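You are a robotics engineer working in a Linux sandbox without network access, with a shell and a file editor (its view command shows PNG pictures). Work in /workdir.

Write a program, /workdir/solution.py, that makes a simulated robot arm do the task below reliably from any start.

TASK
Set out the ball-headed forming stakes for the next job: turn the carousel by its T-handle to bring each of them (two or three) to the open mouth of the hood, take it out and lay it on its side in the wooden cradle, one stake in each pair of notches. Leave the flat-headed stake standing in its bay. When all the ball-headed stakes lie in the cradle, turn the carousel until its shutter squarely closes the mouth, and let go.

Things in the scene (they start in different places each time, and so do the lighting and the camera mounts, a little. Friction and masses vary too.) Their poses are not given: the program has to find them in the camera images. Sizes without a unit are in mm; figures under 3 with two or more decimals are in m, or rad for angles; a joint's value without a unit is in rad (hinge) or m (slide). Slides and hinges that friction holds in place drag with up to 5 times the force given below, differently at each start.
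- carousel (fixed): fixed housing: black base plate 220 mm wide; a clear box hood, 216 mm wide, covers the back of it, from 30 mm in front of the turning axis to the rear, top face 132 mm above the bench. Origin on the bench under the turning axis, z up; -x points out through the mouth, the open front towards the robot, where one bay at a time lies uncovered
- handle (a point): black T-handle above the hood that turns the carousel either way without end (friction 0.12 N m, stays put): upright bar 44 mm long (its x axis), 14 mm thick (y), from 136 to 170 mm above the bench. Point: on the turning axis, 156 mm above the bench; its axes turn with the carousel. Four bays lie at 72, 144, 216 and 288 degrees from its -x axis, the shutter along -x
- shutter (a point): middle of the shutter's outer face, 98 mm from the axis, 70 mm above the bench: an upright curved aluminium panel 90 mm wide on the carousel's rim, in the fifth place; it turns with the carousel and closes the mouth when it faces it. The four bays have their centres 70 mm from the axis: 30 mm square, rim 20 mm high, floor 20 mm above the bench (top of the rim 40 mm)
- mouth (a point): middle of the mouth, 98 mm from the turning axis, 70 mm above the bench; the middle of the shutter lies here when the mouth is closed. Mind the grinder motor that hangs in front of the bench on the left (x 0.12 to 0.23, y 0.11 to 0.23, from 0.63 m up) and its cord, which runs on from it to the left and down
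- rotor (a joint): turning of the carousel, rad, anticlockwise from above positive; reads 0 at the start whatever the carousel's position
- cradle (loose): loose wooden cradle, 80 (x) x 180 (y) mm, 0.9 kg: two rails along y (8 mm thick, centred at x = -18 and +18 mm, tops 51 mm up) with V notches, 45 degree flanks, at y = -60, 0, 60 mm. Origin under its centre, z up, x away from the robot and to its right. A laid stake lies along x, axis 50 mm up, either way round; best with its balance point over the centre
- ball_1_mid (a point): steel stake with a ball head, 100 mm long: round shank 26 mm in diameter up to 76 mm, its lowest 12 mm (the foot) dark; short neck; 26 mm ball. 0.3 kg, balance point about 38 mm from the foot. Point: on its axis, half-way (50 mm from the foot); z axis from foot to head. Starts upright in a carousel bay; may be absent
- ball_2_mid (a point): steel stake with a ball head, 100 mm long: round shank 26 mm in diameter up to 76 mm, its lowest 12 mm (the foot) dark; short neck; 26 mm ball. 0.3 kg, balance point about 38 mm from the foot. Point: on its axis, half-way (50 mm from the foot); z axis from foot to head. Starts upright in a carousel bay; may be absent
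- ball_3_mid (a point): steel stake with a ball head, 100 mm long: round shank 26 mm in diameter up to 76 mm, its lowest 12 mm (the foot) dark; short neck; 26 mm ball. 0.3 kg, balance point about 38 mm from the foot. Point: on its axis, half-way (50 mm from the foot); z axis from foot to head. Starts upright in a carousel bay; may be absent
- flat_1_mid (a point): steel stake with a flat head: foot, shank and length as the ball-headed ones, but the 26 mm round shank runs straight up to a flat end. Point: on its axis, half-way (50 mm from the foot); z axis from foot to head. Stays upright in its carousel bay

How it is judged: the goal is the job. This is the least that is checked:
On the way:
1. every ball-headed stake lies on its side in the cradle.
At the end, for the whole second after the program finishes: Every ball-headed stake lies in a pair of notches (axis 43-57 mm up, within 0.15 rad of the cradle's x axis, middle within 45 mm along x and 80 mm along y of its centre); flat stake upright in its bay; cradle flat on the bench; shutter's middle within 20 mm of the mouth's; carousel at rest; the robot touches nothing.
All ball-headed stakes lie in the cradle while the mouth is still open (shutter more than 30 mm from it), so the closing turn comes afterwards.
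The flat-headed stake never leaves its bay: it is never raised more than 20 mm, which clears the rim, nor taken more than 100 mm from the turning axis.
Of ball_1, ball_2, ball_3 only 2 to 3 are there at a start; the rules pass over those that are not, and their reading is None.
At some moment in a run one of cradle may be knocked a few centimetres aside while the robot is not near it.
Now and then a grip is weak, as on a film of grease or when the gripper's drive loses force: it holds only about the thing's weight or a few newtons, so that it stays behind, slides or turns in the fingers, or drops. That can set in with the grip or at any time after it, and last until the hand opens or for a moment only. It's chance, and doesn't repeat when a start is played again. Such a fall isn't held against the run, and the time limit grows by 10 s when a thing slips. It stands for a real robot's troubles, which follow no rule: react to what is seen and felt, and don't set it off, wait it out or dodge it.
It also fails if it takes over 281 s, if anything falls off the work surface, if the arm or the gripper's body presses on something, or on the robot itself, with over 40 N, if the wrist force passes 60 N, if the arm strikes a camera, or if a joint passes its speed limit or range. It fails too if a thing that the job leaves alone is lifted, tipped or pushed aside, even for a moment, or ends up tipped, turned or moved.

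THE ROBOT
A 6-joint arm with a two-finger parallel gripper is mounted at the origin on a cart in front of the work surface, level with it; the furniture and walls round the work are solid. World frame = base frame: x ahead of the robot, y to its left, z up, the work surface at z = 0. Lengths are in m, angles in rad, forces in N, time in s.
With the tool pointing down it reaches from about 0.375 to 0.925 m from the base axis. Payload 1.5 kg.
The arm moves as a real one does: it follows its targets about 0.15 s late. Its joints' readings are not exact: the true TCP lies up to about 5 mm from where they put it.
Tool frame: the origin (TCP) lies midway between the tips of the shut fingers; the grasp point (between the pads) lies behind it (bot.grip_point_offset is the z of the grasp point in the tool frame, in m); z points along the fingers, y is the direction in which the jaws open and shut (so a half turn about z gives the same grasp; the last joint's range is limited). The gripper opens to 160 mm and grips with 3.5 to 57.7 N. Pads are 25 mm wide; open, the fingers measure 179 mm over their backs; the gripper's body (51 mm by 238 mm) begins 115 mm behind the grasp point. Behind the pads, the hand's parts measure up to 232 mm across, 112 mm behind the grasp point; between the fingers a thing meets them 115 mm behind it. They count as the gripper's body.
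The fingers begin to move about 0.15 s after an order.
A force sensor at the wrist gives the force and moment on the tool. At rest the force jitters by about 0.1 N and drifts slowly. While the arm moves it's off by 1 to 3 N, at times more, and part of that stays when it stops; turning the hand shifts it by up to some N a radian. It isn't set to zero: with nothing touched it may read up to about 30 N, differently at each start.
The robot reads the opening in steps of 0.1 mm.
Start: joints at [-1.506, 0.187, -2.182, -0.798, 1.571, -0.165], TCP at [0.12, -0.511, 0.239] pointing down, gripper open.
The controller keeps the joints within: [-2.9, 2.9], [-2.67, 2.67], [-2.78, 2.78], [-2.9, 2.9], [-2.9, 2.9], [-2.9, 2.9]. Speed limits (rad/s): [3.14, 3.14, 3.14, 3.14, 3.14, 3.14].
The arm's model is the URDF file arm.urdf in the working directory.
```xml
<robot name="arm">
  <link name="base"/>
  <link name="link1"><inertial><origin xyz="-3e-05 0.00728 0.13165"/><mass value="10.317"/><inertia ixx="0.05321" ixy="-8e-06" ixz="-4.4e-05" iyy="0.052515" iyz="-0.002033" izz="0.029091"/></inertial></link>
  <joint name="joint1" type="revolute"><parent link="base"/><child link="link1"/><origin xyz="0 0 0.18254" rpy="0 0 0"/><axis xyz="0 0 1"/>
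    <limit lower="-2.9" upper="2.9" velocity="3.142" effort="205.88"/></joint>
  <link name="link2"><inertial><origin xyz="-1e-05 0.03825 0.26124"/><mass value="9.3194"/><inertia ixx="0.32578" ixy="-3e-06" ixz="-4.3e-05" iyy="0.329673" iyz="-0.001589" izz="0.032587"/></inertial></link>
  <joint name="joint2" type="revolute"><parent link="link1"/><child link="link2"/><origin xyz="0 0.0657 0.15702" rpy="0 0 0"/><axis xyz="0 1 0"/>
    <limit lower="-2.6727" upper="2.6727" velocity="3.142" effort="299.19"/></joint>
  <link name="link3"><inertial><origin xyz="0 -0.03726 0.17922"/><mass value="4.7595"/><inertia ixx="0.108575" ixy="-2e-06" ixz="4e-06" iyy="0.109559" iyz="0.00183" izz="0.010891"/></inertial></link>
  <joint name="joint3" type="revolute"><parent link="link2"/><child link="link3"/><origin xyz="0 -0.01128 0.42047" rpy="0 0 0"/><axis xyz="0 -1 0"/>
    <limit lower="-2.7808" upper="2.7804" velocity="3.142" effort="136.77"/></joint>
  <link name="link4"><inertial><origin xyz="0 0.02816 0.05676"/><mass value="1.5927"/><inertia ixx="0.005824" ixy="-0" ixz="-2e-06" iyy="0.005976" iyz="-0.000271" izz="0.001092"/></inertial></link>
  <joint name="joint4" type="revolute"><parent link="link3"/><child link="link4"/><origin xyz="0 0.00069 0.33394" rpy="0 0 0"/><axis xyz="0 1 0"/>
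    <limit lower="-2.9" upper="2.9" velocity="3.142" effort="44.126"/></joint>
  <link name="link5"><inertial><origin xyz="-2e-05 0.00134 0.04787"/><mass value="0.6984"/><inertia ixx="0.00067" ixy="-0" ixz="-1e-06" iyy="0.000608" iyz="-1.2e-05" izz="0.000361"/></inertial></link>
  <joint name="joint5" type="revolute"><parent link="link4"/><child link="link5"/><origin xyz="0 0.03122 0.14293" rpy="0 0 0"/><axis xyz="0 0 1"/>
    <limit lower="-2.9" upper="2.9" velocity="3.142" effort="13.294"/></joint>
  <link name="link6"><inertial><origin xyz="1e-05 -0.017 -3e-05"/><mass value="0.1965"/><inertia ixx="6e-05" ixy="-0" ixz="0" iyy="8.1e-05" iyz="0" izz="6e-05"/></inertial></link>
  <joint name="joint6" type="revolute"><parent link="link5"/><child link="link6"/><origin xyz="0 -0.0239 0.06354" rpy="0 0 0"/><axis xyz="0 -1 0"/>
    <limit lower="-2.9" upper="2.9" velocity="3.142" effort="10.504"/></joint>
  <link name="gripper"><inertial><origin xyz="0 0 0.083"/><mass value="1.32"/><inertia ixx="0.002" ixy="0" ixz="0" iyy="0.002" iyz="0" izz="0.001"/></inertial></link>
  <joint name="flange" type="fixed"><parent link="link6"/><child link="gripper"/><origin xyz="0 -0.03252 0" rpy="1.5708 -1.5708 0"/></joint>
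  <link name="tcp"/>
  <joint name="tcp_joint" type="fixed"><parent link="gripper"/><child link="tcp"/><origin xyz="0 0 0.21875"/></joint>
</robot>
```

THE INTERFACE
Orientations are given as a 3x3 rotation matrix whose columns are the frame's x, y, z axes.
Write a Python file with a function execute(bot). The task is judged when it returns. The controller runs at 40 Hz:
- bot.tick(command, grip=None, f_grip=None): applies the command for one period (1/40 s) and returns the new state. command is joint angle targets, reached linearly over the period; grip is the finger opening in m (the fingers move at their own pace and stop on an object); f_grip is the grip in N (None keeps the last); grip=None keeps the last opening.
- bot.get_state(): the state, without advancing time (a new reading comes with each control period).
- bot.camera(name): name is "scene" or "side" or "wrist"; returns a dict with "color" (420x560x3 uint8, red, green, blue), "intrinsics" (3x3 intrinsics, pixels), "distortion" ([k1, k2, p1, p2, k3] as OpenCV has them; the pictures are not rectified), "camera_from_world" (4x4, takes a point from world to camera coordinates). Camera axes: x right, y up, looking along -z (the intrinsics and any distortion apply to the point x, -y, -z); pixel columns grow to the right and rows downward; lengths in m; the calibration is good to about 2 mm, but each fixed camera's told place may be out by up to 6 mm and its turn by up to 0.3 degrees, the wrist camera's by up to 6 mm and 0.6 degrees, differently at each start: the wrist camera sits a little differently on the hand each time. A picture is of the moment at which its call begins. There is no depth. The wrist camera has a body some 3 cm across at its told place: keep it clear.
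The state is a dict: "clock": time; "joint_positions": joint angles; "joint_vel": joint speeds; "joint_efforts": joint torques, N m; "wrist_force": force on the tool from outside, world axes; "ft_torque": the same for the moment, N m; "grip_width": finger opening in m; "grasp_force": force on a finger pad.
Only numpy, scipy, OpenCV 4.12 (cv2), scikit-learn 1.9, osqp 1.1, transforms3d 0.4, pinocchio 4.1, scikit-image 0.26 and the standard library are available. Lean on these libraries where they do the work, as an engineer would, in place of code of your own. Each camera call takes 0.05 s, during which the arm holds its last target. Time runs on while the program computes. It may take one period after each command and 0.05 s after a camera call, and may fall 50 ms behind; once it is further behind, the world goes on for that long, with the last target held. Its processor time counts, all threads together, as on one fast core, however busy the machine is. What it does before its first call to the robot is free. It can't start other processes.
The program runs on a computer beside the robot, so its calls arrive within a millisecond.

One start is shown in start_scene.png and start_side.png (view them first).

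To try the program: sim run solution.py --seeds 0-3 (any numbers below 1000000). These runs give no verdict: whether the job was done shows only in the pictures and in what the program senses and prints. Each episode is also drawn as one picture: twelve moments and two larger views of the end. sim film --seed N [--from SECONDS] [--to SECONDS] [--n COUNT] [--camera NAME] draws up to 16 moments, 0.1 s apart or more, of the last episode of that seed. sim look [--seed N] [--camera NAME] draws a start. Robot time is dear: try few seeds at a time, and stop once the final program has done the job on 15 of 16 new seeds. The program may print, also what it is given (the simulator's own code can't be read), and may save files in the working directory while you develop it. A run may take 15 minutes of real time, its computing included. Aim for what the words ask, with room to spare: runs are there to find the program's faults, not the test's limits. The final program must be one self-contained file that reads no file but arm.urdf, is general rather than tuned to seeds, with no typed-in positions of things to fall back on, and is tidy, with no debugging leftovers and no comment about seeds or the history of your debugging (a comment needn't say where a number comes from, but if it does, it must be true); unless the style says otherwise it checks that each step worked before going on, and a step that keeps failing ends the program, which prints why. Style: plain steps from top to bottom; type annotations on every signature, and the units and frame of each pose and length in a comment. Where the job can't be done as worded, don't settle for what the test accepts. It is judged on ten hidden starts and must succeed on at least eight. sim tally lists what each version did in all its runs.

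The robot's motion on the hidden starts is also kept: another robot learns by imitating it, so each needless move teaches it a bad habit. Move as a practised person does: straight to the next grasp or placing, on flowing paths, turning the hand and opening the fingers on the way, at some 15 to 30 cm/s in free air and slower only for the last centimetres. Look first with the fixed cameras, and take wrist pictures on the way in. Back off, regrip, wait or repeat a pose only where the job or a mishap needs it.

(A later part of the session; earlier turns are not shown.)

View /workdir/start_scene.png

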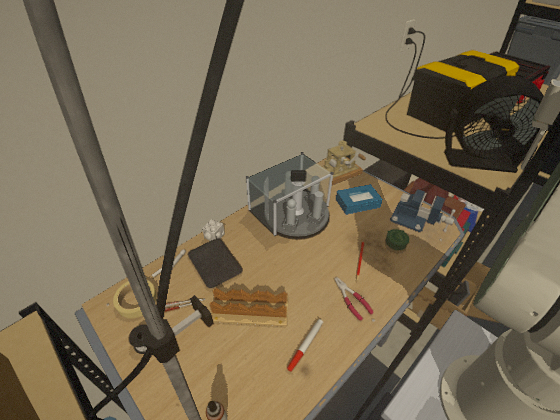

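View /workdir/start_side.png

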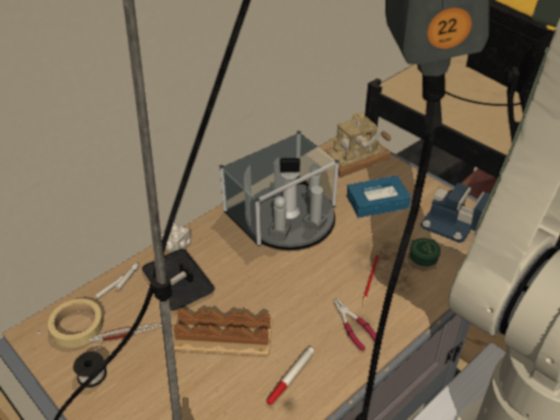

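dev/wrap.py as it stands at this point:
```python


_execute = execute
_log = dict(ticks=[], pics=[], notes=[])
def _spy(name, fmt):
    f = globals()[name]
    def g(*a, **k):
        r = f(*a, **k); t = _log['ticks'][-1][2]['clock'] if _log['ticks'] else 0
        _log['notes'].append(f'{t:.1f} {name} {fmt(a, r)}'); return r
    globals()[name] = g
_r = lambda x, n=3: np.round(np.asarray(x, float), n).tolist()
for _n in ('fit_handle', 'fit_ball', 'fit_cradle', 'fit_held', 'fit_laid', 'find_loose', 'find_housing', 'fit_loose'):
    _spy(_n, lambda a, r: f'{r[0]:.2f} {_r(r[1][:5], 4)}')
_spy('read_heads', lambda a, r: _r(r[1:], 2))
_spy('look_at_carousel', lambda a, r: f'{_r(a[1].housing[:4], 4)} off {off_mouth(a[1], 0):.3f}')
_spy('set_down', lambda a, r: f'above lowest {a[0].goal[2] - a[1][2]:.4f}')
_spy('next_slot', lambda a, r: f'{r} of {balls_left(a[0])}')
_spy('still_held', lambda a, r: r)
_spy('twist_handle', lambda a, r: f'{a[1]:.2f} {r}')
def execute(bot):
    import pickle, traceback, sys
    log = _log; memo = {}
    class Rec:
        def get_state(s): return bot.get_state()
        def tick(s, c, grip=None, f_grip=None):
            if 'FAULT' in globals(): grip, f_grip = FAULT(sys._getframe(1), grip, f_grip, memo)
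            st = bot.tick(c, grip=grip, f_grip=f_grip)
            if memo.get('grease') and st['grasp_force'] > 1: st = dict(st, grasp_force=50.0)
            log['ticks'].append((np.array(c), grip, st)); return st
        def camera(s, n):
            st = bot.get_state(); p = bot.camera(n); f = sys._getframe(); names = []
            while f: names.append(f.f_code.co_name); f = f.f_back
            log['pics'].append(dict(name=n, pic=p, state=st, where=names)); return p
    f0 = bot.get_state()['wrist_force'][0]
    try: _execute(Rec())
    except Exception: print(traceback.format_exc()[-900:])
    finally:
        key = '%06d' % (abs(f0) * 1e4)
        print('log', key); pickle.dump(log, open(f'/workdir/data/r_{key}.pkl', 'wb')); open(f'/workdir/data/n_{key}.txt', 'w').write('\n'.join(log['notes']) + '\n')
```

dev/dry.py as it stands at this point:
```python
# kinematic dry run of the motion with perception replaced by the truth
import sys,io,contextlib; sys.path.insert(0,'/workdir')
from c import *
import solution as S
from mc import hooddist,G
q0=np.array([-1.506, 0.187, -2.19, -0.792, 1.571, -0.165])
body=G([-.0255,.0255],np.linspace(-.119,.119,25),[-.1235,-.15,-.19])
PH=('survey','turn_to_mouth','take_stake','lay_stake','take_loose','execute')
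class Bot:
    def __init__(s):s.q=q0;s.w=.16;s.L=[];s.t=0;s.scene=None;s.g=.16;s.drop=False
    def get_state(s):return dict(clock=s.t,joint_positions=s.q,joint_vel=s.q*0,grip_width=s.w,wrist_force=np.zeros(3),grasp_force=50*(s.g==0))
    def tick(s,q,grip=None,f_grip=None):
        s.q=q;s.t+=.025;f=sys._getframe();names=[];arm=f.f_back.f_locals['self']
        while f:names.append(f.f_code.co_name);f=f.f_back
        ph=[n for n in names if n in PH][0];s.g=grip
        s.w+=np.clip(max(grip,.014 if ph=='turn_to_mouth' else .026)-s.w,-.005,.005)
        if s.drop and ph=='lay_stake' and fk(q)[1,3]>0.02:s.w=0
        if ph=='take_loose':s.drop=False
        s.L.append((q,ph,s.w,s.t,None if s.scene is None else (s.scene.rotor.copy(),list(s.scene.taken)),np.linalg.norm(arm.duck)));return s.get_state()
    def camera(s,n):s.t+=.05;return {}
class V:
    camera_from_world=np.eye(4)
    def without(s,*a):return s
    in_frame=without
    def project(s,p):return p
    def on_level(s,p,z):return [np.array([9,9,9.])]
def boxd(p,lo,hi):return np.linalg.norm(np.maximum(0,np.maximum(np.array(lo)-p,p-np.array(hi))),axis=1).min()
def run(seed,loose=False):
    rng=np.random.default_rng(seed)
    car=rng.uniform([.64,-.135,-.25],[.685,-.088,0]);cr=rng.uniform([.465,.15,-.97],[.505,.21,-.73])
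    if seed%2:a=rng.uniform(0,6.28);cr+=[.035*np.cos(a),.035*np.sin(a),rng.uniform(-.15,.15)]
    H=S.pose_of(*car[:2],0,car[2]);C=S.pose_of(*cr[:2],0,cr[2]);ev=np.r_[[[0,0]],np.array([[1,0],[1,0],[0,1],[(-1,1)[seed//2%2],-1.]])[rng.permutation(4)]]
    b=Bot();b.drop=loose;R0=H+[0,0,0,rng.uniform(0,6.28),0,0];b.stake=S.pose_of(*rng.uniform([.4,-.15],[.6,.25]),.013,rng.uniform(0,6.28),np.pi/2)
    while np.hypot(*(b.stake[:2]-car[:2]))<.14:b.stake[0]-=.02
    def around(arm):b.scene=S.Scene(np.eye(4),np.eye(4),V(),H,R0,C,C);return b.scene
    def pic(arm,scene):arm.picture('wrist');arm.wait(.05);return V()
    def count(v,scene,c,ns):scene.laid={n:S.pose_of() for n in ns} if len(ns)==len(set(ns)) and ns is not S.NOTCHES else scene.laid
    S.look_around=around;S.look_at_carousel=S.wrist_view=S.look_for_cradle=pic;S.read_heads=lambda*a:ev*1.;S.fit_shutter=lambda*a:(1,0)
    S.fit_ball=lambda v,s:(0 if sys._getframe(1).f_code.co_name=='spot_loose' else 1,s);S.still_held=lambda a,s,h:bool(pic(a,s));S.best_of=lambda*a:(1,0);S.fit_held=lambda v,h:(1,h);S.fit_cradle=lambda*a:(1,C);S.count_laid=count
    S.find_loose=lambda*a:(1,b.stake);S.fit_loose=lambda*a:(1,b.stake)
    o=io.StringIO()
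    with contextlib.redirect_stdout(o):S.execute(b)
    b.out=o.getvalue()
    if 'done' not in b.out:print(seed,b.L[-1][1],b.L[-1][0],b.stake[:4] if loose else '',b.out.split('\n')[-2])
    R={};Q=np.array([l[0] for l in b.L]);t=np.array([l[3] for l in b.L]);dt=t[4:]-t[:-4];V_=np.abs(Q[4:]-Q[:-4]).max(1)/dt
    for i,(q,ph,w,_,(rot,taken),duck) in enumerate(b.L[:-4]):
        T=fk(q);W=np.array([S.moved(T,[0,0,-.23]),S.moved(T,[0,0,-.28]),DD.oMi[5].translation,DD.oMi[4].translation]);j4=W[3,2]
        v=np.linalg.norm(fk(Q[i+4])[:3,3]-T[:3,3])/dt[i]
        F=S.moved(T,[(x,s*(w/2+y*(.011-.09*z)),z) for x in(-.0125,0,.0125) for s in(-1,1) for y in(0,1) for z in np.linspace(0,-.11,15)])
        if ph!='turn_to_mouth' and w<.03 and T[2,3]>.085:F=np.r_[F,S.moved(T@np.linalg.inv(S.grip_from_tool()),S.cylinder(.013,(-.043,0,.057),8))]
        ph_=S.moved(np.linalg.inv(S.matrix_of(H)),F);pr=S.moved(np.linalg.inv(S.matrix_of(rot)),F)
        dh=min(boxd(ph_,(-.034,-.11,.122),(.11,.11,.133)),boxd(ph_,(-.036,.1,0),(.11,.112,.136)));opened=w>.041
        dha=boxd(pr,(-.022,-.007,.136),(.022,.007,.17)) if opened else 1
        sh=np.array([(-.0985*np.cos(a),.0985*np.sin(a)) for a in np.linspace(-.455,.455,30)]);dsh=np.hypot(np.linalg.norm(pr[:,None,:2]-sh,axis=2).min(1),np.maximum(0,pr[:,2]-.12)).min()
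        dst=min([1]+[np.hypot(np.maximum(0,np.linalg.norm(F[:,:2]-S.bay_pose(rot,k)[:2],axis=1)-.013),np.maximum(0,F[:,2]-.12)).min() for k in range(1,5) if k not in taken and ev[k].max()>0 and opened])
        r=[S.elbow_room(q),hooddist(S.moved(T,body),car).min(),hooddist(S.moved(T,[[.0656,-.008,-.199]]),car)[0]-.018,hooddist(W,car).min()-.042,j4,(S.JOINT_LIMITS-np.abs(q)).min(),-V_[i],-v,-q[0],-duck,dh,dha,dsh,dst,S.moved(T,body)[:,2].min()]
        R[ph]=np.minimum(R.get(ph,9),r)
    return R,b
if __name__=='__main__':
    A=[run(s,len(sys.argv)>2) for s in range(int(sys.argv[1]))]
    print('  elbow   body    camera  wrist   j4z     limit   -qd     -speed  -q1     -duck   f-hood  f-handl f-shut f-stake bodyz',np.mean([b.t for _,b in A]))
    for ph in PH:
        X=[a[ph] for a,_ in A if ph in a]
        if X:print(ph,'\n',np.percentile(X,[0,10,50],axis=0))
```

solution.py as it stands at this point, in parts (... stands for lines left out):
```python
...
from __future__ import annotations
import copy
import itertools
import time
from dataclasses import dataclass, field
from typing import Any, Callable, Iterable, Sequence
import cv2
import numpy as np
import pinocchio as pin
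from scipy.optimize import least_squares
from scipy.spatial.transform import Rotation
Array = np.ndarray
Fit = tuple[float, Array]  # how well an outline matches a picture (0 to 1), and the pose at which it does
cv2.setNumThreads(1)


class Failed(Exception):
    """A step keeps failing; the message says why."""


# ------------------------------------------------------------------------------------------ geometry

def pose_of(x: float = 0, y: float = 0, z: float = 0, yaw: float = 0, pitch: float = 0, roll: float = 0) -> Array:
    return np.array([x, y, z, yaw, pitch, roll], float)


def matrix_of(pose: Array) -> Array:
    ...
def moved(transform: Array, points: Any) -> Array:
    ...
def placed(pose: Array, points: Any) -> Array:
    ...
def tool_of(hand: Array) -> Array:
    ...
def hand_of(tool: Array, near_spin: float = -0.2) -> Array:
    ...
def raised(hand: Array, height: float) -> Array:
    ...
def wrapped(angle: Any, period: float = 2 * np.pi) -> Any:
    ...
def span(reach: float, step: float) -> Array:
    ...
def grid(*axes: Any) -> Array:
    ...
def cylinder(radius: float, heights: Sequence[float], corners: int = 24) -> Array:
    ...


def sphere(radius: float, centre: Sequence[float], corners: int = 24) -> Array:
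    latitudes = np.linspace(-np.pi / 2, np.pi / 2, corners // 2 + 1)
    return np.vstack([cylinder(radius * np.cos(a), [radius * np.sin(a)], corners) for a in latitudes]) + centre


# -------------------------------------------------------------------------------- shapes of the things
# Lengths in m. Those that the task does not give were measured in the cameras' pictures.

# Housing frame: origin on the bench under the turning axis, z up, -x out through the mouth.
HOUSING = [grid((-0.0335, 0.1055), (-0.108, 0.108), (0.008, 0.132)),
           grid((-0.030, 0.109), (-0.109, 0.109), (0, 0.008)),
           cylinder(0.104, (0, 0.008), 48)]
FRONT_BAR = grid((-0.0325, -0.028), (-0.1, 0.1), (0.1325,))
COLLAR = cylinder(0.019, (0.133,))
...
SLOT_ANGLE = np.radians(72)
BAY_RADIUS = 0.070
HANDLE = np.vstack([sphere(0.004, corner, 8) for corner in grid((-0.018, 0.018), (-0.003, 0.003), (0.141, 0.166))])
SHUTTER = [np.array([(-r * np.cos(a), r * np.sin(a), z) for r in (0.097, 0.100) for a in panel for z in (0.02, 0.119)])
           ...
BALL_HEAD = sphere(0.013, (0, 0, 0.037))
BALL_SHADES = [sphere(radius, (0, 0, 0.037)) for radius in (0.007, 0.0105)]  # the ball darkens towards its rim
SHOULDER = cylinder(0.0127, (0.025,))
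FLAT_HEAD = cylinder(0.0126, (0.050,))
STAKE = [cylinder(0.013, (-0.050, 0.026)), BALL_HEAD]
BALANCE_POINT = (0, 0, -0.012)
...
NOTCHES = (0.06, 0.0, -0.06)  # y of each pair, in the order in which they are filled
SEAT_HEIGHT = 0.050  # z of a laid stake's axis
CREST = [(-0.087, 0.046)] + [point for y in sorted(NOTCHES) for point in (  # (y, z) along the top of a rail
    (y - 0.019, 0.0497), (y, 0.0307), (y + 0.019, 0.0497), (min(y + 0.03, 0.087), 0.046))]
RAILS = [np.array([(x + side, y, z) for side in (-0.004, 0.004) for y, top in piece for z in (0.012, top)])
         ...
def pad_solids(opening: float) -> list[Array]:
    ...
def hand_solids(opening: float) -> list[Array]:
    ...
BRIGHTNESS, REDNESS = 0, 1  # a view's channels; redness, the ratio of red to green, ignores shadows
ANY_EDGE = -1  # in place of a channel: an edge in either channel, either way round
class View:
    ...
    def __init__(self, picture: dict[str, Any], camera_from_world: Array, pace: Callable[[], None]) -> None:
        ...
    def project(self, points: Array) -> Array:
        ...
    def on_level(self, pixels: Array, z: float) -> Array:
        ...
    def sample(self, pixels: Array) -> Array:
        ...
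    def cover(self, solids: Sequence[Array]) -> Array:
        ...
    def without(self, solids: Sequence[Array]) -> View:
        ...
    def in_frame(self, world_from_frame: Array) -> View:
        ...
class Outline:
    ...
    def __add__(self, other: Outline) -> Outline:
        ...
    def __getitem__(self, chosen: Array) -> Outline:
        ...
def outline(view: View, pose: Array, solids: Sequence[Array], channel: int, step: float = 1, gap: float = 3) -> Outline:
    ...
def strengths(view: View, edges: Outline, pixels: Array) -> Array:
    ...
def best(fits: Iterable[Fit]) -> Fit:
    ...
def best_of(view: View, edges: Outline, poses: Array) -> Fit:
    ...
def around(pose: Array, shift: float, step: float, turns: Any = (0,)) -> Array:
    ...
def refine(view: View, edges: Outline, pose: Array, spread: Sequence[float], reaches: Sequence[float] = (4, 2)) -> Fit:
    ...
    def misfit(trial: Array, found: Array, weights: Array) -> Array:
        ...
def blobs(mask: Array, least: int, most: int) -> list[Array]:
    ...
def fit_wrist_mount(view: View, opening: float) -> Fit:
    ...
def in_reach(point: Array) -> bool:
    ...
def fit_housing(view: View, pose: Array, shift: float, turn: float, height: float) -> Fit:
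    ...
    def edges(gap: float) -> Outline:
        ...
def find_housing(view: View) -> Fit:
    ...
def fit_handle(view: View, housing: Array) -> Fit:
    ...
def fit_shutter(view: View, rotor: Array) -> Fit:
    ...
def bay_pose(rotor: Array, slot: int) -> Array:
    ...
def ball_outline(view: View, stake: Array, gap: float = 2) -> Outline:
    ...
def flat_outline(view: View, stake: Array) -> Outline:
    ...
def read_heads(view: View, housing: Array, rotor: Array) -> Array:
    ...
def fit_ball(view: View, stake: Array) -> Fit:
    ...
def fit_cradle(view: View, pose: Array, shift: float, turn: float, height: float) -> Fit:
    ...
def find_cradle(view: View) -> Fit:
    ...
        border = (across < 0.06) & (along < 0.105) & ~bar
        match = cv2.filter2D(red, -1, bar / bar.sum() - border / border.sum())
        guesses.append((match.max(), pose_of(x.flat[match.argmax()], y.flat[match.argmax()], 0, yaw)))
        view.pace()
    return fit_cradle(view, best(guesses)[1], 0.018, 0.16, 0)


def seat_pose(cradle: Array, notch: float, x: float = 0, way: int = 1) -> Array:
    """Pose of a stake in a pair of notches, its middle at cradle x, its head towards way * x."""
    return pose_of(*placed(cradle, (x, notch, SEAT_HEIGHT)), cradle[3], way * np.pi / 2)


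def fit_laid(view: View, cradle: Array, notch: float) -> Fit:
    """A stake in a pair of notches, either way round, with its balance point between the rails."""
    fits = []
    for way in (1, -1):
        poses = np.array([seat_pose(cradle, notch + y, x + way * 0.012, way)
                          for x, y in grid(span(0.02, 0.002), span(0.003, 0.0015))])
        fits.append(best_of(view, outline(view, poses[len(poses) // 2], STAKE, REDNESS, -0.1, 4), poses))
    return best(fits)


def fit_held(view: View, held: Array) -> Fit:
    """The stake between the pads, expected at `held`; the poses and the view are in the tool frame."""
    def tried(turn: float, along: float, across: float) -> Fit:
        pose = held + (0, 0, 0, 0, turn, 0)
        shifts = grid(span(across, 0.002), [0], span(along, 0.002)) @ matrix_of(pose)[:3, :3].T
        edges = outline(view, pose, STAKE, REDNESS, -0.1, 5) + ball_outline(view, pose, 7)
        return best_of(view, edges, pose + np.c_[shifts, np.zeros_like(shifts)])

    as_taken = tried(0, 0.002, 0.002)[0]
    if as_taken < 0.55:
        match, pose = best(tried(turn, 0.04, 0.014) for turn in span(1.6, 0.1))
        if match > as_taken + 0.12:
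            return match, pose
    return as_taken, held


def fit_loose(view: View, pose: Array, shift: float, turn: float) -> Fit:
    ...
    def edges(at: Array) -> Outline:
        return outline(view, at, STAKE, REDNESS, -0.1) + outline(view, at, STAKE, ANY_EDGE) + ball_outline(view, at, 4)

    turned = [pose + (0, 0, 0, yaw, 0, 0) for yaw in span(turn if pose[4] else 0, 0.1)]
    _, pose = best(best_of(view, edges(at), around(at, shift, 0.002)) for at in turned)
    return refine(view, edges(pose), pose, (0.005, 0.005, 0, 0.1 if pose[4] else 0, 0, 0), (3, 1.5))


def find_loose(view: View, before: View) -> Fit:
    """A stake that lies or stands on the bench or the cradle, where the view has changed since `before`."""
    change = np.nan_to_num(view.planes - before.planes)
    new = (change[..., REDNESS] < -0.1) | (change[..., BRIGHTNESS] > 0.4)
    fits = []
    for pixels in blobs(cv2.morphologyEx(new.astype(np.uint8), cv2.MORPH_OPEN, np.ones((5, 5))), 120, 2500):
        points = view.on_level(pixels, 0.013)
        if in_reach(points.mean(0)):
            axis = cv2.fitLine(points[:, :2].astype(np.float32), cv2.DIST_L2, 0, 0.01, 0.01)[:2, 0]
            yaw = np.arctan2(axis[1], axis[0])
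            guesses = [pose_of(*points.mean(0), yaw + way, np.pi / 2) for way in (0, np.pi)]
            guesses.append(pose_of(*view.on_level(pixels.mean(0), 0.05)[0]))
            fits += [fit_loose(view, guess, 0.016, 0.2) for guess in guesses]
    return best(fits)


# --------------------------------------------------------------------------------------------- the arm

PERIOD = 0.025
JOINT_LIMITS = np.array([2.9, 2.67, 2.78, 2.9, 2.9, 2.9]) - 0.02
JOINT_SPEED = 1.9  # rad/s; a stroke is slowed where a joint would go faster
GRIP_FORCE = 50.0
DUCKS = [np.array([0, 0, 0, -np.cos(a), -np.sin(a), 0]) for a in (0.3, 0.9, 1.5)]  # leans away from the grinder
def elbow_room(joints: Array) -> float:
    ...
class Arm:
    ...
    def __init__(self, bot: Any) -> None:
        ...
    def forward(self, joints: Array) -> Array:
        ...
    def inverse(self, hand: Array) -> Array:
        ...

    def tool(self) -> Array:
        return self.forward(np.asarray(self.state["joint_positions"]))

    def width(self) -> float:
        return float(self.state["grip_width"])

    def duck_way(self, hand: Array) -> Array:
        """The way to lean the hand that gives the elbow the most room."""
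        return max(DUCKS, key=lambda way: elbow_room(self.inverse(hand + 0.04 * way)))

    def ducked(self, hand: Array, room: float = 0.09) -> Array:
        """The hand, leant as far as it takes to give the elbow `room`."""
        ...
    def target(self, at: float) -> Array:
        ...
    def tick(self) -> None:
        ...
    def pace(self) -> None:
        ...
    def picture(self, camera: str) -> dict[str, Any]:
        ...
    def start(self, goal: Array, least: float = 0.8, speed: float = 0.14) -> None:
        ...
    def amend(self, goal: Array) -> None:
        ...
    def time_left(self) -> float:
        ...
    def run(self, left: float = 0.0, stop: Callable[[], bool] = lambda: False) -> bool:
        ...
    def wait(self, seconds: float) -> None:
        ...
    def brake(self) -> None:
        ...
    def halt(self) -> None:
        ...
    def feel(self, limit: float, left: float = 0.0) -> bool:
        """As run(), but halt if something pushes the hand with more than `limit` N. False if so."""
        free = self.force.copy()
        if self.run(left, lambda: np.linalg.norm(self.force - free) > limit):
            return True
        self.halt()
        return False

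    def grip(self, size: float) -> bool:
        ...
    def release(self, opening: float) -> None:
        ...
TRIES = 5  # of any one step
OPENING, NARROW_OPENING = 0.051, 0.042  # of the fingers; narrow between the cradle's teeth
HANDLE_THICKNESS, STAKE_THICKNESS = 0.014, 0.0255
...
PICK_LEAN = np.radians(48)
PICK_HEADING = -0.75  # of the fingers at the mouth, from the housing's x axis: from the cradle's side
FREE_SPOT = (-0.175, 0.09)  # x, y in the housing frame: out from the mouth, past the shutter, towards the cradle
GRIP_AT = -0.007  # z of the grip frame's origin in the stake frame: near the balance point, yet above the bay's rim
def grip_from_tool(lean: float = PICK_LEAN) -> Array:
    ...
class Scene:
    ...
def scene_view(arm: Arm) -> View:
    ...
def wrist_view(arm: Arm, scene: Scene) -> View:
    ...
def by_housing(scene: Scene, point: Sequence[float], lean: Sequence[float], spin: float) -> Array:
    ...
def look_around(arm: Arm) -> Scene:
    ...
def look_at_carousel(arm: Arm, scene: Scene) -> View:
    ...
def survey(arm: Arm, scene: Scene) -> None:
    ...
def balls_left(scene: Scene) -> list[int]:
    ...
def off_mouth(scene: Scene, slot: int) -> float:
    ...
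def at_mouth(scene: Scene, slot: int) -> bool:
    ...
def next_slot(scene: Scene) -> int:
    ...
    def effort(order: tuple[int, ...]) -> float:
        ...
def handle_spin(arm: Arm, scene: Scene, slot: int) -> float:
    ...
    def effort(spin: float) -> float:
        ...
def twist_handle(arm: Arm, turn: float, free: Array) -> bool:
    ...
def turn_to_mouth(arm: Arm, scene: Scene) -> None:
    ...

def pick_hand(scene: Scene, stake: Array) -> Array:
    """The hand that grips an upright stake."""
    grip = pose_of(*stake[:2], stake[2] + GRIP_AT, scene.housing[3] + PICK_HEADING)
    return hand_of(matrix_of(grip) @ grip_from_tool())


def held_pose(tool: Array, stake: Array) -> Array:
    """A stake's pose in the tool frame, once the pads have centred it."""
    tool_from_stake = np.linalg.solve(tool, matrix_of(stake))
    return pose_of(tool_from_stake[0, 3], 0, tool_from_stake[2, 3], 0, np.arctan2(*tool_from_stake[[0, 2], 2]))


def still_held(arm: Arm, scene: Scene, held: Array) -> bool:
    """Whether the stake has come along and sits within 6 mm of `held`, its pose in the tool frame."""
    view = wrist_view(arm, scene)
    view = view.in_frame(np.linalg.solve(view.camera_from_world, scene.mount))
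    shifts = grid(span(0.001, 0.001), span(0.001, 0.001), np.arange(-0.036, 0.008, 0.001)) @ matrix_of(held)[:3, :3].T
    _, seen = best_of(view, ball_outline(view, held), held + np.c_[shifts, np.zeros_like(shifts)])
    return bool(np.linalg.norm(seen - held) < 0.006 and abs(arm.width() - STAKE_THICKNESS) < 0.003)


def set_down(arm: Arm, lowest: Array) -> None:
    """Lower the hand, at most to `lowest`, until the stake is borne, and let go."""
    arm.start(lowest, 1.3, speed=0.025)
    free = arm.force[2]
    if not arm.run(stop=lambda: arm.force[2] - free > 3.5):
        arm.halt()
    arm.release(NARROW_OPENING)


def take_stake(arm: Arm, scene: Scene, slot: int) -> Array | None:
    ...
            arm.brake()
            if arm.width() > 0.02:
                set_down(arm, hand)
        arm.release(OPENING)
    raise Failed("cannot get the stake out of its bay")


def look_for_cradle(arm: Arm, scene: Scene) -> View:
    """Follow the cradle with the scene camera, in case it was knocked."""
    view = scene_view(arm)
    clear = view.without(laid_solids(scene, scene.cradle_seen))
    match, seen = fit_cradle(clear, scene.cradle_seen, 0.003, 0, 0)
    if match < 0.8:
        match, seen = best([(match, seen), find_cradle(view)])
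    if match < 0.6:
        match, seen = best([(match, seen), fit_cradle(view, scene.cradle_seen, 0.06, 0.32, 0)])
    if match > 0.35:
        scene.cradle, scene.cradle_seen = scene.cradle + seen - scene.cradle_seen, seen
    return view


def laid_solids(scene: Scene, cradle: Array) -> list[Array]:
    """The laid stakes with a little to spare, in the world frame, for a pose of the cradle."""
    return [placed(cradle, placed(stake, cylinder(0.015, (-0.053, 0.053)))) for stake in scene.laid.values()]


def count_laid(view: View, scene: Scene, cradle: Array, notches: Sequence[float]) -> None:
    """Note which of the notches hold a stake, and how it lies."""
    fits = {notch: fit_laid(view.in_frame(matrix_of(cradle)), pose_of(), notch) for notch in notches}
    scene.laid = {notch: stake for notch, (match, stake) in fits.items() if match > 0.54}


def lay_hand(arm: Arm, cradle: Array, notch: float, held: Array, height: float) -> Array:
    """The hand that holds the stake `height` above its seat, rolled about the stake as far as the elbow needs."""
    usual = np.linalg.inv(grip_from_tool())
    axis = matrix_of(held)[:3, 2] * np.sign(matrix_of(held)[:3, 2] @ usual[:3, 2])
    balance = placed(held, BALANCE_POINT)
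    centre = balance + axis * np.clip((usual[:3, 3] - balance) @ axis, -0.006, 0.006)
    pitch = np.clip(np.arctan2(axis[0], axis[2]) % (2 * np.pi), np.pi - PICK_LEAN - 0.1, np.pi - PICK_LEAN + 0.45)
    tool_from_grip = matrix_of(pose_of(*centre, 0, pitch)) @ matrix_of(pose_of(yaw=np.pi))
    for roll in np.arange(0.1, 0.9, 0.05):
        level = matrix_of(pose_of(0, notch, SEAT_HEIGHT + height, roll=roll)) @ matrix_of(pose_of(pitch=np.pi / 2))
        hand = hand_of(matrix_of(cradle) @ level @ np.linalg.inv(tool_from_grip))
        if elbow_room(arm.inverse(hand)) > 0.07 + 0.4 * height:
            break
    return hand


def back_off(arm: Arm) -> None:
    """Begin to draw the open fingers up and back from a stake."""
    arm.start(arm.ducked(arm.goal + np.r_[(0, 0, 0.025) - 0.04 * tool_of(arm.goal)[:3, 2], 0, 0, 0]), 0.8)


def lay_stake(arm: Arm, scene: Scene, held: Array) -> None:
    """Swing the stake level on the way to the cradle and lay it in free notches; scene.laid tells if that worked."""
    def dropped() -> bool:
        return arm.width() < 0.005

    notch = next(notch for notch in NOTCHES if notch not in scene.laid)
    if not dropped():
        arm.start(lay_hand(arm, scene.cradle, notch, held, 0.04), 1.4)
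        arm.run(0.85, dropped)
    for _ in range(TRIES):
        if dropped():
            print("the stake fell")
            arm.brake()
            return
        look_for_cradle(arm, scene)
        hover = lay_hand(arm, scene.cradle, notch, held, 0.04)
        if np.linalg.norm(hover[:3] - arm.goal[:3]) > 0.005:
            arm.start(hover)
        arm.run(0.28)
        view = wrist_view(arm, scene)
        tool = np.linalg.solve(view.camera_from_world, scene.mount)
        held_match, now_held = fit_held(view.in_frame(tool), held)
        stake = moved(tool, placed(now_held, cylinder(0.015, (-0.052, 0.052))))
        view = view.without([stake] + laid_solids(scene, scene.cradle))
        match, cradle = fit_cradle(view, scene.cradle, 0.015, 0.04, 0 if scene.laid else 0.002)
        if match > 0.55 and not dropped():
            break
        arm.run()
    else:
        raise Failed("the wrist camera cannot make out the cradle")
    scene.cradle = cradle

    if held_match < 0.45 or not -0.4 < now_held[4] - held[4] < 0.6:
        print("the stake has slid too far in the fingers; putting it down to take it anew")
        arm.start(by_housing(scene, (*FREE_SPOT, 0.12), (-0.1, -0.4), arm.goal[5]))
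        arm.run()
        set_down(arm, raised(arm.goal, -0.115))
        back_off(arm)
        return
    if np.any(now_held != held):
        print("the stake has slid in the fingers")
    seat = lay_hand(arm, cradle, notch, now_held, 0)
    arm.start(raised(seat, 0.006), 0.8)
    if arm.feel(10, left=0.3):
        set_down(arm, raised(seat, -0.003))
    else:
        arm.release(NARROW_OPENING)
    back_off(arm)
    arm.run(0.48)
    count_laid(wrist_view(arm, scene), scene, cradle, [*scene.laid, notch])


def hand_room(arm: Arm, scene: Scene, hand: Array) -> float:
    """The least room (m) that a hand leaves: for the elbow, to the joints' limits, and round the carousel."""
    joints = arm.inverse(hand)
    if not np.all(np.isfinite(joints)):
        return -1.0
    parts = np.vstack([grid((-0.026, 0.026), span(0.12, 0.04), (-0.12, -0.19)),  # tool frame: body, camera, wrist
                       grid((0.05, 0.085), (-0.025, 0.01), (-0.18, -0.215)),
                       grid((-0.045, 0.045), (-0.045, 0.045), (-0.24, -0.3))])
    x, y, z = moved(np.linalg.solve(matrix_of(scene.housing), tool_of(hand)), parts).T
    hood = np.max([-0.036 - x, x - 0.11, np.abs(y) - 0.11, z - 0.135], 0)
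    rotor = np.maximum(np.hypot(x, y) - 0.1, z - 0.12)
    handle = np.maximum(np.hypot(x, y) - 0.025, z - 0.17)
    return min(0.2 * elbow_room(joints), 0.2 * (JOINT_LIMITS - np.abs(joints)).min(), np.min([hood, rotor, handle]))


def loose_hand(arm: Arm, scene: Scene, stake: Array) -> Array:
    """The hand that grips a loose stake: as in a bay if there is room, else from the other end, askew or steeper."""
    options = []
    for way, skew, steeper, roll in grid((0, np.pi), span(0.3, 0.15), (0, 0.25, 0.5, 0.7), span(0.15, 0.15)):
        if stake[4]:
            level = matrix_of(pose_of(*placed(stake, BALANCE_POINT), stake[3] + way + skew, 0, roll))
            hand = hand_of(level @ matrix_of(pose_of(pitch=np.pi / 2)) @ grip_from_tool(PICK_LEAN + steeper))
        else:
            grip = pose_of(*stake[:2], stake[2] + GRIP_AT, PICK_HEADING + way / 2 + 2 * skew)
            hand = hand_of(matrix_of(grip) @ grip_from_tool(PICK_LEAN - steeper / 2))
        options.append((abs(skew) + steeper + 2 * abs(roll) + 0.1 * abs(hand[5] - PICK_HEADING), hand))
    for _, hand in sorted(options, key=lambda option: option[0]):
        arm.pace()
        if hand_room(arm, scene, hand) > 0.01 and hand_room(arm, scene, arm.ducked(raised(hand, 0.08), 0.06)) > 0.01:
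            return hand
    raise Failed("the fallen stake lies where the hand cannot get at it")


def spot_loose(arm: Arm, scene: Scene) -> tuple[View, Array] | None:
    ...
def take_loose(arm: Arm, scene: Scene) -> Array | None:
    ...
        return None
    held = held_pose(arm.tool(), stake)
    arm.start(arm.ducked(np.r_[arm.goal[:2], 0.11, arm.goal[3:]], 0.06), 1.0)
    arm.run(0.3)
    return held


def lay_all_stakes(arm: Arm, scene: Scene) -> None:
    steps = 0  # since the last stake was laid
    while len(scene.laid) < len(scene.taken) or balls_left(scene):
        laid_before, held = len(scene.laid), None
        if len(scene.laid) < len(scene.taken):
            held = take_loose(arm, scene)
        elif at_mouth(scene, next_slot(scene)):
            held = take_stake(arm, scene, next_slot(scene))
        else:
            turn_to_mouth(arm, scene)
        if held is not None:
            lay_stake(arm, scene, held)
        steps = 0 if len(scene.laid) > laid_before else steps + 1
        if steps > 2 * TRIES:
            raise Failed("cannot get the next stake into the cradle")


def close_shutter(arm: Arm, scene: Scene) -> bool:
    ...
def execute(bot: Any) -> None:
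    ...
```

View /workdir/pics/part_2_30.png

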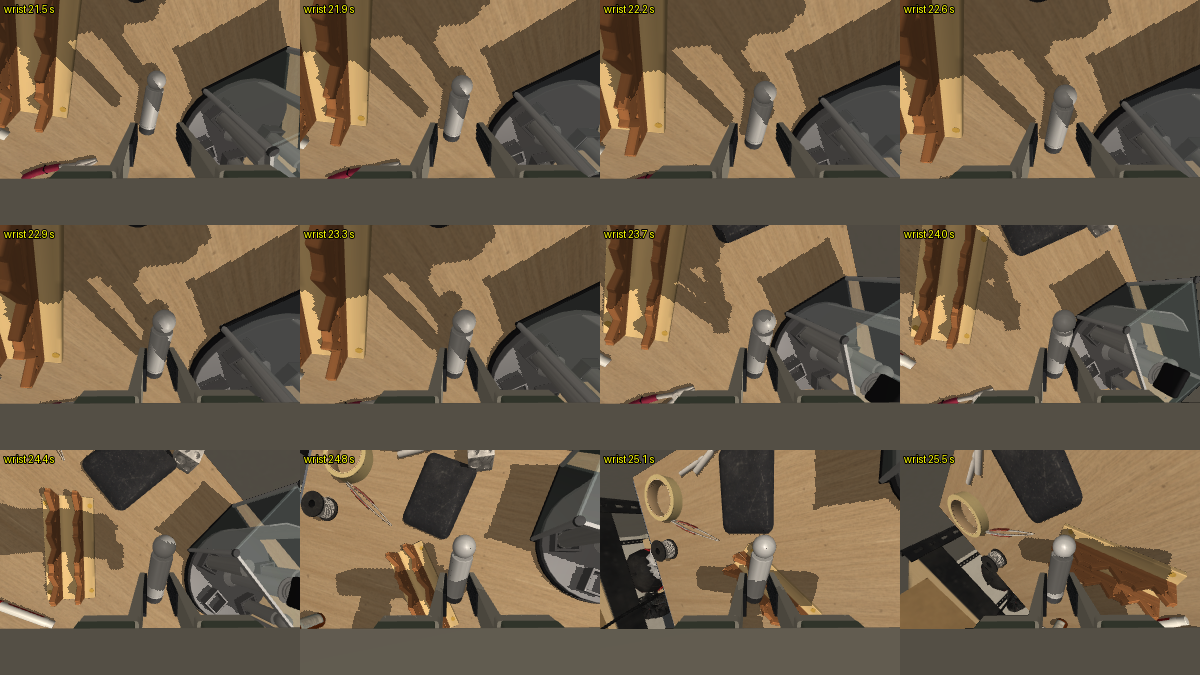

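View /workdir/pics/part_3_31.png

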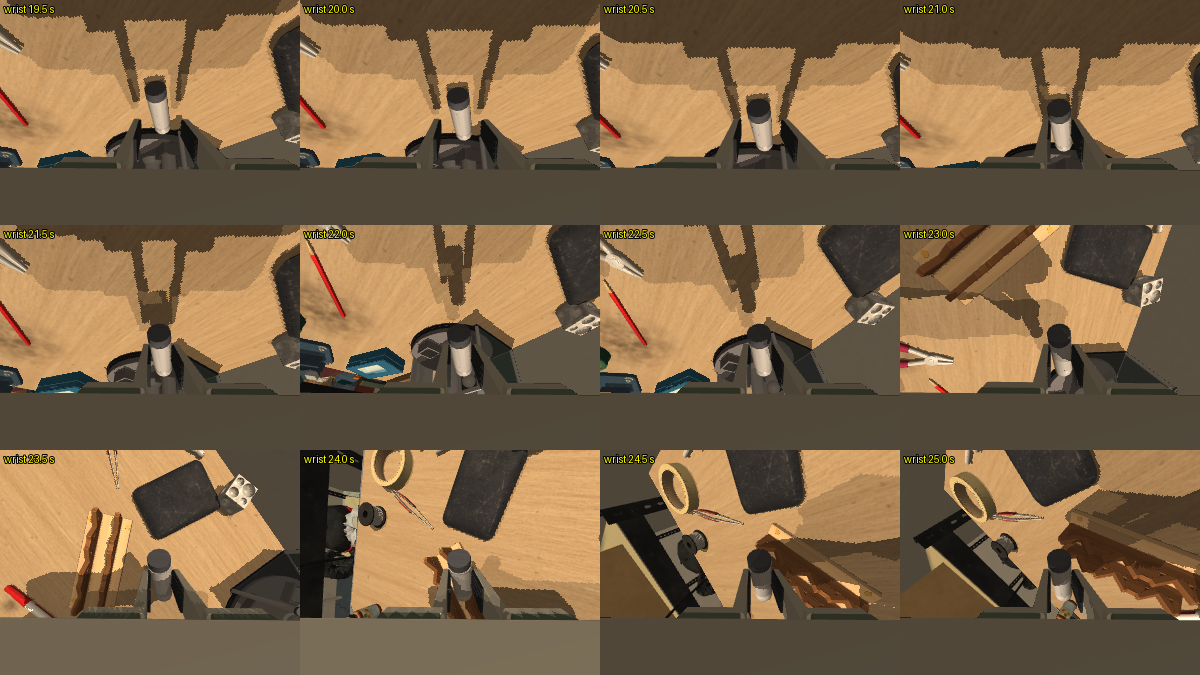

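```bash
cd /workdir && python - <<'E'
s=open('solution.py').read()
def rep(a,b):
    global s
    assert s.count(a)==1,a
    s=s.replace(a,b)
def between(a,b,new):
    global s
    i=s.index(a);j=s.index(b,i);s=s[:i]+new+s[j:]

between('def fit_laid(','def fit_held(','''def fit_laid(view: View, notch: float) -> Fit:
    """A stake in a pair of notches, either way round; the pose and the view are in the cradle frame."""
    fits = []
    for way in (1, -1):
        poses = pose_of(0, notch, SEAT_HEIGHT, 0, way * np.pi / 2) + grid(span(0.044, 0.002), span(0.003, 0.0015),
                                                                          [0], [0], [0], [0])
        fits.append(best_of(view, outline(view, poses[len(poses) // 2], STAKE, REDNESS, -0.1, 4), poses))
    match, pose = best(fits)
    return match if abs(pose[0]) < 0.036 else 0.0, pose  # farther out, the rails would not bear it


''')
between('def seat_pose(','def fit_laid(','')
rep('''        match, pose = best(tried(turn, 0.04, 0.014) for turn in span(1.6, 0.1))
''','''        fits = [tried(turn, 0.04, 0.014) for turn in span(1.6, 0.1)]
        match, pose = max(fits, key=lambda fit: fit[0] - 0.05 * abs(fit[1][4] - held[4]))
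''')
between('def find_loose(','# ------------------------------------------------------------------------'+'--------------------- the arm','''def find_loose(view: View, before: View, near: Array) -> list[Fit]:
    """Ways in which a stake may lie or stand near a point, where the view has changed since `before`."""
    change = np.nan_to_num(view.planes - before.planes)
    new = (change[..., REDNESS] < -0.1) | (change[..., BRIGHTNESS] > 0.4)
    fits = []
    for pixels in blobs(cv2.morphologyEx(new.astype(np.uint8), cv2.MORPH_OPEN, np.ones((5, 5))), 120, 2500):
        points = view.on_level(pixels, 0.013)
        if np.linalg.norm(points.mean(0) - near) < 0.33:
            axis = cv2.fitLine(points[:, :2].astype(np.float32), cv2.DIST_L2, 0, 0.01, 0.01)[:2, 0]
            yaw = np.arctan2(axis[1], axis[0])
            guesses = [pose_of(*points.mean(0), yaw + way, np.pi / 2) for way in (0, np.pi)]
            guesses.append(pose_of(*view.on_level(pixels.mean(0), 0.05)[0]))
            fits += [fit_loose(view, guess, 0.016, 0.2) for guess in guesses]
    return fits


''')
rep('''    def duck_way(''','''    def lost(self) -> bool:
        """Whether the fingers have shut on nothing."""
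        return self.width() < 0.005

    def duck_way(''')
rep('''halt if something pushes the hand with more than `limit` N. False if so."""''','''halt on a push of more than `limit` N or if the thing held is lost. False if so."""''')
rep("np.linalg.norm(self.force - free) > limit):","np.linalg.norm(self.force - free) > limit or self.lost()):")
between('def held_pose(','def still_held(','''def held_pose(tool: Array, stake: Array) -> Array:
    """A stake's pose in the tool frame, once the pads have centred it. If it is gripped askew, it stays so."""
    axis, middle = np.linalg.solve(tool, matrix_of(stake))[:3, 2:].T
    return pose_of(middle[0], -GRIP_AT * axis[1], middle[2], 0, np.arctan2(axis[0], axis[2]), -np.arcsin(axis[1]))


''')
between('def look_for_cradle(','def laid_solids(','''def look_for_cradle(arm: Arm, scene: Scene) -> View:
    """Follow the cradle with the scene camera, in case it was knocked."""
    view, last = scene_view(arm), scene.cradle_seen
    fits = [fit_cradle(view.without(laid_solids(scene, last)), last, 0.003, 0, 0)]
    if best(fits)[0] < 0.8:
        fits += [fit for fit in [find_cradle(view)] if np.linalg.norm(fit[1][:2] - last[:2]) < 0.15]
    if best(fits)[0] < 0.6:
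        fits.append(fit_cradle(view, last, 0.06, 0.32, 0))
    match, seen = best(fits)
    if match > 0.35:
        scene.cradle, scene.cradle_seen = scene.cradle + seen - last, seen
    return view


''')
between('def count_laid(','def lay_hand(','''def find_laid(view: View, cradle: Array, notches: Sequence[float], least: float) -> dict[float, Array]:
    """Those of the notches in which a stake matches by at least `least`, with its pose in the cradle frame."""
    fits = {notch: fit_laid(view.in_frame(matrix_of(cradle)), notch) for notch in notches}
    return {notch: stake for notch, (match, stake) in fits.items() if match > least}


''')
rep("@ axis, -0.006, 0.006)","@ axis, -0.01, 0.01)")
between('def lay_stake(','def hand_room(','''def carry_to_cradle(arm: Arm, scene: Scene, notch: float, held: Array) -> Fit | None:
    """Swing the stake level on the way to its notches and look. Returns its fit in the tool frame; None if it fell."""
    arm.start(lay_hand(arm, scene.cradle, notch, held, 0.04), 1.4)
    arm.run(0.85, arm.lost)
    for _ in range(TRIES):
        look_for_cradle(arm, scene)
        hover = lay_hand(arm, scene.cradle, notch, held, 0.04)
        if np.linalg.norm(hover[:3] - arm.goal[:3]) > 0.005:
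            arm.start(hover)
        if not arm.run(0.26, arm.lost) or arm.lost():
            arm.brake()
            return None
        view = wrist_view(arm, scene)
        tool = np.linalg.solve(view.camera_from_world, scene.mount)
        held_match, now_held = fit_held(view.in_frame(tool), held)
        stake = moved(tool, placed(now_held, cylinder(0.015, (-0.052, 0.052))))
        view = view.without([stake] + laid_solids(scene, scene.cradle))
        match, cradle = fit_cradle(view, scene.cradle, 0.015, 0.04, 0 if scene.laid else 0.002)
        if match > 0.55 and not arm.lost():
            scene.cradle = cradle
            return held_match, now_held
        arm.run()
    raise Failed("the wrist camera cannot make out the cradle")


def lay_stake(arm: Arm, scene: Scene, held: Array) -> None:
    """Lay the stake in free notches; scene.laid then tells if that worked."""
    notch = next(notch for notch in NOTCHES if notch not in scene.laid)
    fit = carry_to_cradle(arm, scene, notch, held)
    if fit is None:
        print("the stake fell")
        return
    match, now_held = fit
    if np.any(now_held != held):
        print("the stake has slid in the fingers")
    seat = lay_hand(arm, scene.cradle, notch, now_held, 0)
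    slope = (tool_of(seat) @ matrix_of(now_held))[2, 2]
    if match < 0.4 or abs(slope) > 0.43:
        print("the stake cannot be laid level with this grip; putting it down to take it anew")
        arm.start(by_housing(scene, (*FREE_SPOT, 0.11), (-0.1, -0.4), arm.goal[5]))
        arm.run()
        set_down(arm, raised(arm.goal, -0.105), speed=0.04)
        back_off(arm)
        return

    arm.start(raised(seat, 0.006), 0.8)
    if arm.feel(10, left=0.3):
        set_down(arm, raised(seat, -0.003))
    else:
        arm.release(NARROW_OPENING)
    back_off(arm)
    arm.run(0.48)
    view, notches = wrist_view(arm, scene), [*scene.laid, notch]
    scene.laid = find_laid(view, scene.cradle, notches, 0.55)
    if len(scene.laid) < len(notches):  # the cradle may have been nudged
        scene.laid = find_laid(view, fit_cradle(view, scene.cradle, 0.015, 0.08, 0)[1], notches, 0.65)


''')
rep('''def set_down(arm: Arm, lowest: Array) -> None:
    """Lower the hand, at most to `lowest`, until the stake is borne, and let go."""
    arm.start(lowest, 1.3, speed=0.025)
''','''def set_down(arm: Arm, lowest: Array, speed: float = 0.025) -> None:
    """Lower the hand, at most to `lowest`, until the stake is borne, and let go."""
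    arm.start(lowest, 1.3, speed)
''')
between('def loose_hand(','def lay_all_stakes(','''def loose_hand(arm: Arm, scene: Scene, stake: Array, room: float) -> Array:
    """The hand that grips a loose stake: as in a bay if that leaves `room`, else from the other end or steeper."""
    options = []
    for way, skew, steeper, roll in grid((0, np.pi), span(0.2, 0.1), (0, 0.25, 0.5, 0.7), span(0.15, 0.15)):
        if stake[4]:
            level = matrix_of(pose_of(*placed(stake, BALANCE_POINT), stake[3] + way + skew, 0, roll))
            hand = hand_of(level @ matrix_of(pose_of(pitch=np.pi / 2)) @ grip_from_tool(PICK_LEAN + steeper))
        else:
            grip = pose_of(*stake[:2], stake[2] + GRIP_AT, PICK_HEADING + way / 2 + 3 * skew)
            hand = hand_of(matrix_of(grip) @ grip_from_tool(PICK_LEAN - steeper / 2))
        options.append((2 * abs(skew) + steeper + 2 * abs(roll) + 0.15 * abs(hand[5] - arm.goal[5]), hand))
    for _, hand in sorted(options, key=lambda option: option[0]):
        arm.pace()
        if hand_room(arm, scene, hand) > room and hand_room(arm, scene, arm.ducked(raised(hand, 0.08), 0.06)) > room:
            return hand
    raise Failed("the fallen stake lies where the hand cannot get at it")


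def spot_loose(arm: Arm, scene: Scene) -> list[Array]:
    """Get out of the scene camera's way and watch the lost stake come to rest.

    Returns the poses that it may have, the likeliest first; none if it is back in its bay or lies in the notches.
    """
    arm.opening = OPENING
    arm.start(arm.ducked(np.r_[arm.goal[:2], max(arm.goal[2], 0.12), arm.goal[3:]]))
    arm.run(0.5)
    arm.start(arm.ducked(by_housing(scene, (-0.125, 0, 0.16), (-0.25, -0.4), PICK_HEADING), 0.14), 1.2)
    arm.run()
    view = look_at_carousel(arm, scene)
    if fit_ball(view, bay_pose(scene.rotor, scene.taken[-1]))[0] > 0.45:
        scene.taken.pop()
        return []
    last = pose_of()
    for _ in range(4 * TRIES):
        view = look_for_cradle(arm, scene)
        scene.laid = find_laid(view, scene.cradle_seen, NOTCHES, 0.75)
        if len(scene.laid) >= len(scene.taken):
            return []
        hand = [moved(arm.tool(), solid) for solid in hand_solids(arm.width())]
        fits = find_loose(view.without(hand + laid_solids(scene, scene.cradle_seen)), scene.first_view,
                          (placed(scene.housing, (*FREE_SPOT, 0)) + scene.cradle[:3]) / 2)
        match, stake = best(fits)
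        if match > 0.3 and np.linalg.norm(stake[:3] - last[:3]) < 0.012:
            break
        last = stake
        arm.wait(0.3)
    else:
        raise Failed("a stake has fallen and is nowhere to be seen on the bench")
    guesses = [pose for other, pose in sorted(fits, key=lambda fit: -fit[0]) if other > match - 0.15][:4]
    # From afar, a stake that lies on the cradle looks like one on the bench behind it.
    for pose, height in itertools.product([pose for pose in guesses if pose[4]], (0.025, 0.045, 0.06)):
        middle = view.on_level(view.project(pose[:3]), height)[0]
        if np.all(np.abs(moved(np.linalg.inv(matrix_of(scene.cradle_seen)), middle)[:2]) < (0.05, 0.1)):
            guesses.append(np.r_[middle, pose[3:]])
    return guesses


def take_loose(arm: Arm, scene: Scene) -> Array | None:
    """Pick up a stake that has fallen. Returns its pose in the tool frame, or None with an empty hand."""
    guesses = spot_loose(arm, scene)
    if not guesses:
        return None
    hand = loose_hand(arm, scene, guesses[0], 0.012)
    for _ in range(TRIES):
        hover = arm.ducked(np.r_[hand[:2], max(guess[2] for guess in guesses) + 0.075, hand[3:]], 0.06)
        arm.start(arm.ducked(np.r_[arm.goal[:2], max(arm.goal[2], 0.14), arm.goal[3:]], 0.06))
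        arm.start(arm.ducked(np.r_[hover[:2], 0.14, hover[3:]], 0.06), 1.2)
        arm.run(0.6)
        arm.start(hover)
        arm.run(0.05)
        view = wrist_view(arm, scene).without(laid_solids(scene, scene.cradle))
        match, stake = best(fit_loose(view, guess, 0.018, 0.2) for guess in guesses)
        if match < 0.4:
            return None
        hand = loose_hand(arm, scene, stake, 0.006)
        if abs(hand[5] - arm.goal[5]) < 0.6:  # a greater turn is made higher up, followed by another look
            break
    arm.start(raised(hand, 0.03))
    arm.run(0.3)
    arm.start(hand, 1.1)
    arm.feel(8)
    if not arm.grip(STAKE_THICKNESS):
        arm.release(OPENING)
        return None
    held = held_pose(arm.tool(), stake)
    arm.start(arm.ducked(np.r_[arm.goal[:2], 0.12, arm.goal[3:]], 0.06), 1.0)
    arm.run(0.3)
    return held


''')
open('solution.py','w').write(s)

w=open('dev/wrap.py').read().replace("'find_loose', ","");open('dev/wrap.py','w').write(w)
d=open('dev/dry.py').read()
d=d.replace("    def count(v,scene,c,ns):scene.laid={n:S.pose_of() for n in ns} if len(ns)==len(set(ns)) and ns is not S.NOTCHES else scene.laid","    def count(v,c,ns,l):return {n:S.pose_of() for n in ns} if ns is not S.NOTCHES else b.scene.laid").replace('S.count_laid=count','S.find_laid=count').replace("S.find_loose=lambda*a:(1,b.stake)","S.find_loose=lambda*a:[(1,b.stake)]")
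open('dev/dry.py','w').write(d)
E
python dev/dry.py 60 loose
```

```text
13 lay_stake [-0.3881  0.9029 -2.3925 -1.6624  1.9786  0.3068] [ 0.5227 -0.117   0.013   2.7524] stopped: cannot get the next stake into the cradle
  elbow   body    camera  wrist   j4z     limit   -qd     -speed  -q1     -duck   f-hood  f-handl f-shut f-stake bodyz 54.618749999998265
survey 
 [[ 0.1645  0.1703  0.241   0.2427  0.3815  0.338  -0.847  -0.3225  0.6723  0.      0.0568  0.0793  0.0652  0.074   0.2322]
 [ 0.168   0.171   0.2414  0.2433  0.384   0.3818 -0.797  -0.3197  0.6864 -0.      0.0573  0.0814  0.0683  0.0746  0.2325]
 [ 0.1753  0.1744  0.2433  0.2465  0.3893  0.4377 -0.7411 -0.3156  0.722  -0.      0.0601  0.0876  0.1454  0.0798  0.2329]]
turn_to_mouth 
 [[ 0.0327  0.0206  0.0035  0.0444  0.331   0.3355 -1.9017 -0.3383  0.0133 -0.0106  0.01    0.0124  0.0508  0.0296  0.0648]
 [ 0.0475  0.0302  0.0136  0.0568  0.3503  0.3811 -1.9007 -0.3287  0.065  -0.      0.01    0.0125  0.0568  0.0296  0.0793]
 [ 0.0618  0.0423  0.0224  0.0651  0.3644  0.432  -1.7738 -0.3072  0.104  -0.      0.01    0.0126  0.0797  0.0296  0.0957]]
take_stake 
 [[ 0.0273  0.0298  0.1096  0.1081  0.0982  0.14   -1.949  -0.2387 -0.0839 -0.0328  0.0096  0.0129  0.0342  0.01    0.1187]
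 [ 0.0549  0.0307  0.11    0.1089  0.1026  0.2076 -1.9035 -0.2383 -0.0674 -0.      0.0111  0.0143  0.0397  0.01    0.1187]
 [ 0.0708  0.0307  0.11    0.1089  0.1157  0.3064 -1.9    -0.2374 -0.0058 -0.      0.0111  0.0149  0.0397  0.01    0.1187]]
lay_stake 
 [[ 0.0161  0.0245 -0.0057  0.037   0.1854  0.01   -2.3805 -0.3841 -0.3002 -0.2657  0.0104  0.1312  0.045   0.0869  0.0604]
 [ 0.0267  0.0356  0.0101  0.0547  0.2223  0.0798 -2.3754 -0.3711 -0.1146 -0.1578  0.0406  0.181   0.08    0.1387  0.0609]
 [ 0.0332  0.0635  0.0278  0.0681  0.2337  0.1706 -2.1278 -0.3359  0.0048 -0.0062  0.0418  0.22    0.085   0.1721  0.0813]]
take_loose 
 [[ 0.016   0.      0.01    0.0334  0.0859  0.0263 -1.9023 -0.2787 -0.3057 -1.0546  0.0104  0.0633  0.0389  0.0498  0.0651]
 [ 0.0233  0.0089  0.0179  0.0534  0.1479  0.0737 -1.9001 -0.2617 -0.1599 -0.1762  0.0477  0.0726  0.0773  0.0659  0.0834]
 [ 0.0407  0.0316  0.1186  0.1069  0.2739  0.2216 -1.4325 -0.2615  0.132  -0.      0.0729  0.0786  0.1593  0.0839  0.0837]]
execute 
 [[ 0.06    0.1148  0.1806  0.18    0.3936  0.5841 -1.2462 -0.131   0.3086  0.      0.0258  0.0176  0.0848  0.0429  0.2685]
 [ 0.0782  0.115   0.1812  0.18    0.4017  0.6552 -1.0423 -0.131   0.3183 -0.      0.0262  0.0177  0.0849  0.0433  0.2708]
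 [ 0.0919  0.1156  0.1823  0.1807  0.4207  0.7634 -0.7076 -0.131   0.3393  0.      0.0271  0.0179  0.0852  0.0441  0.2735]]
```

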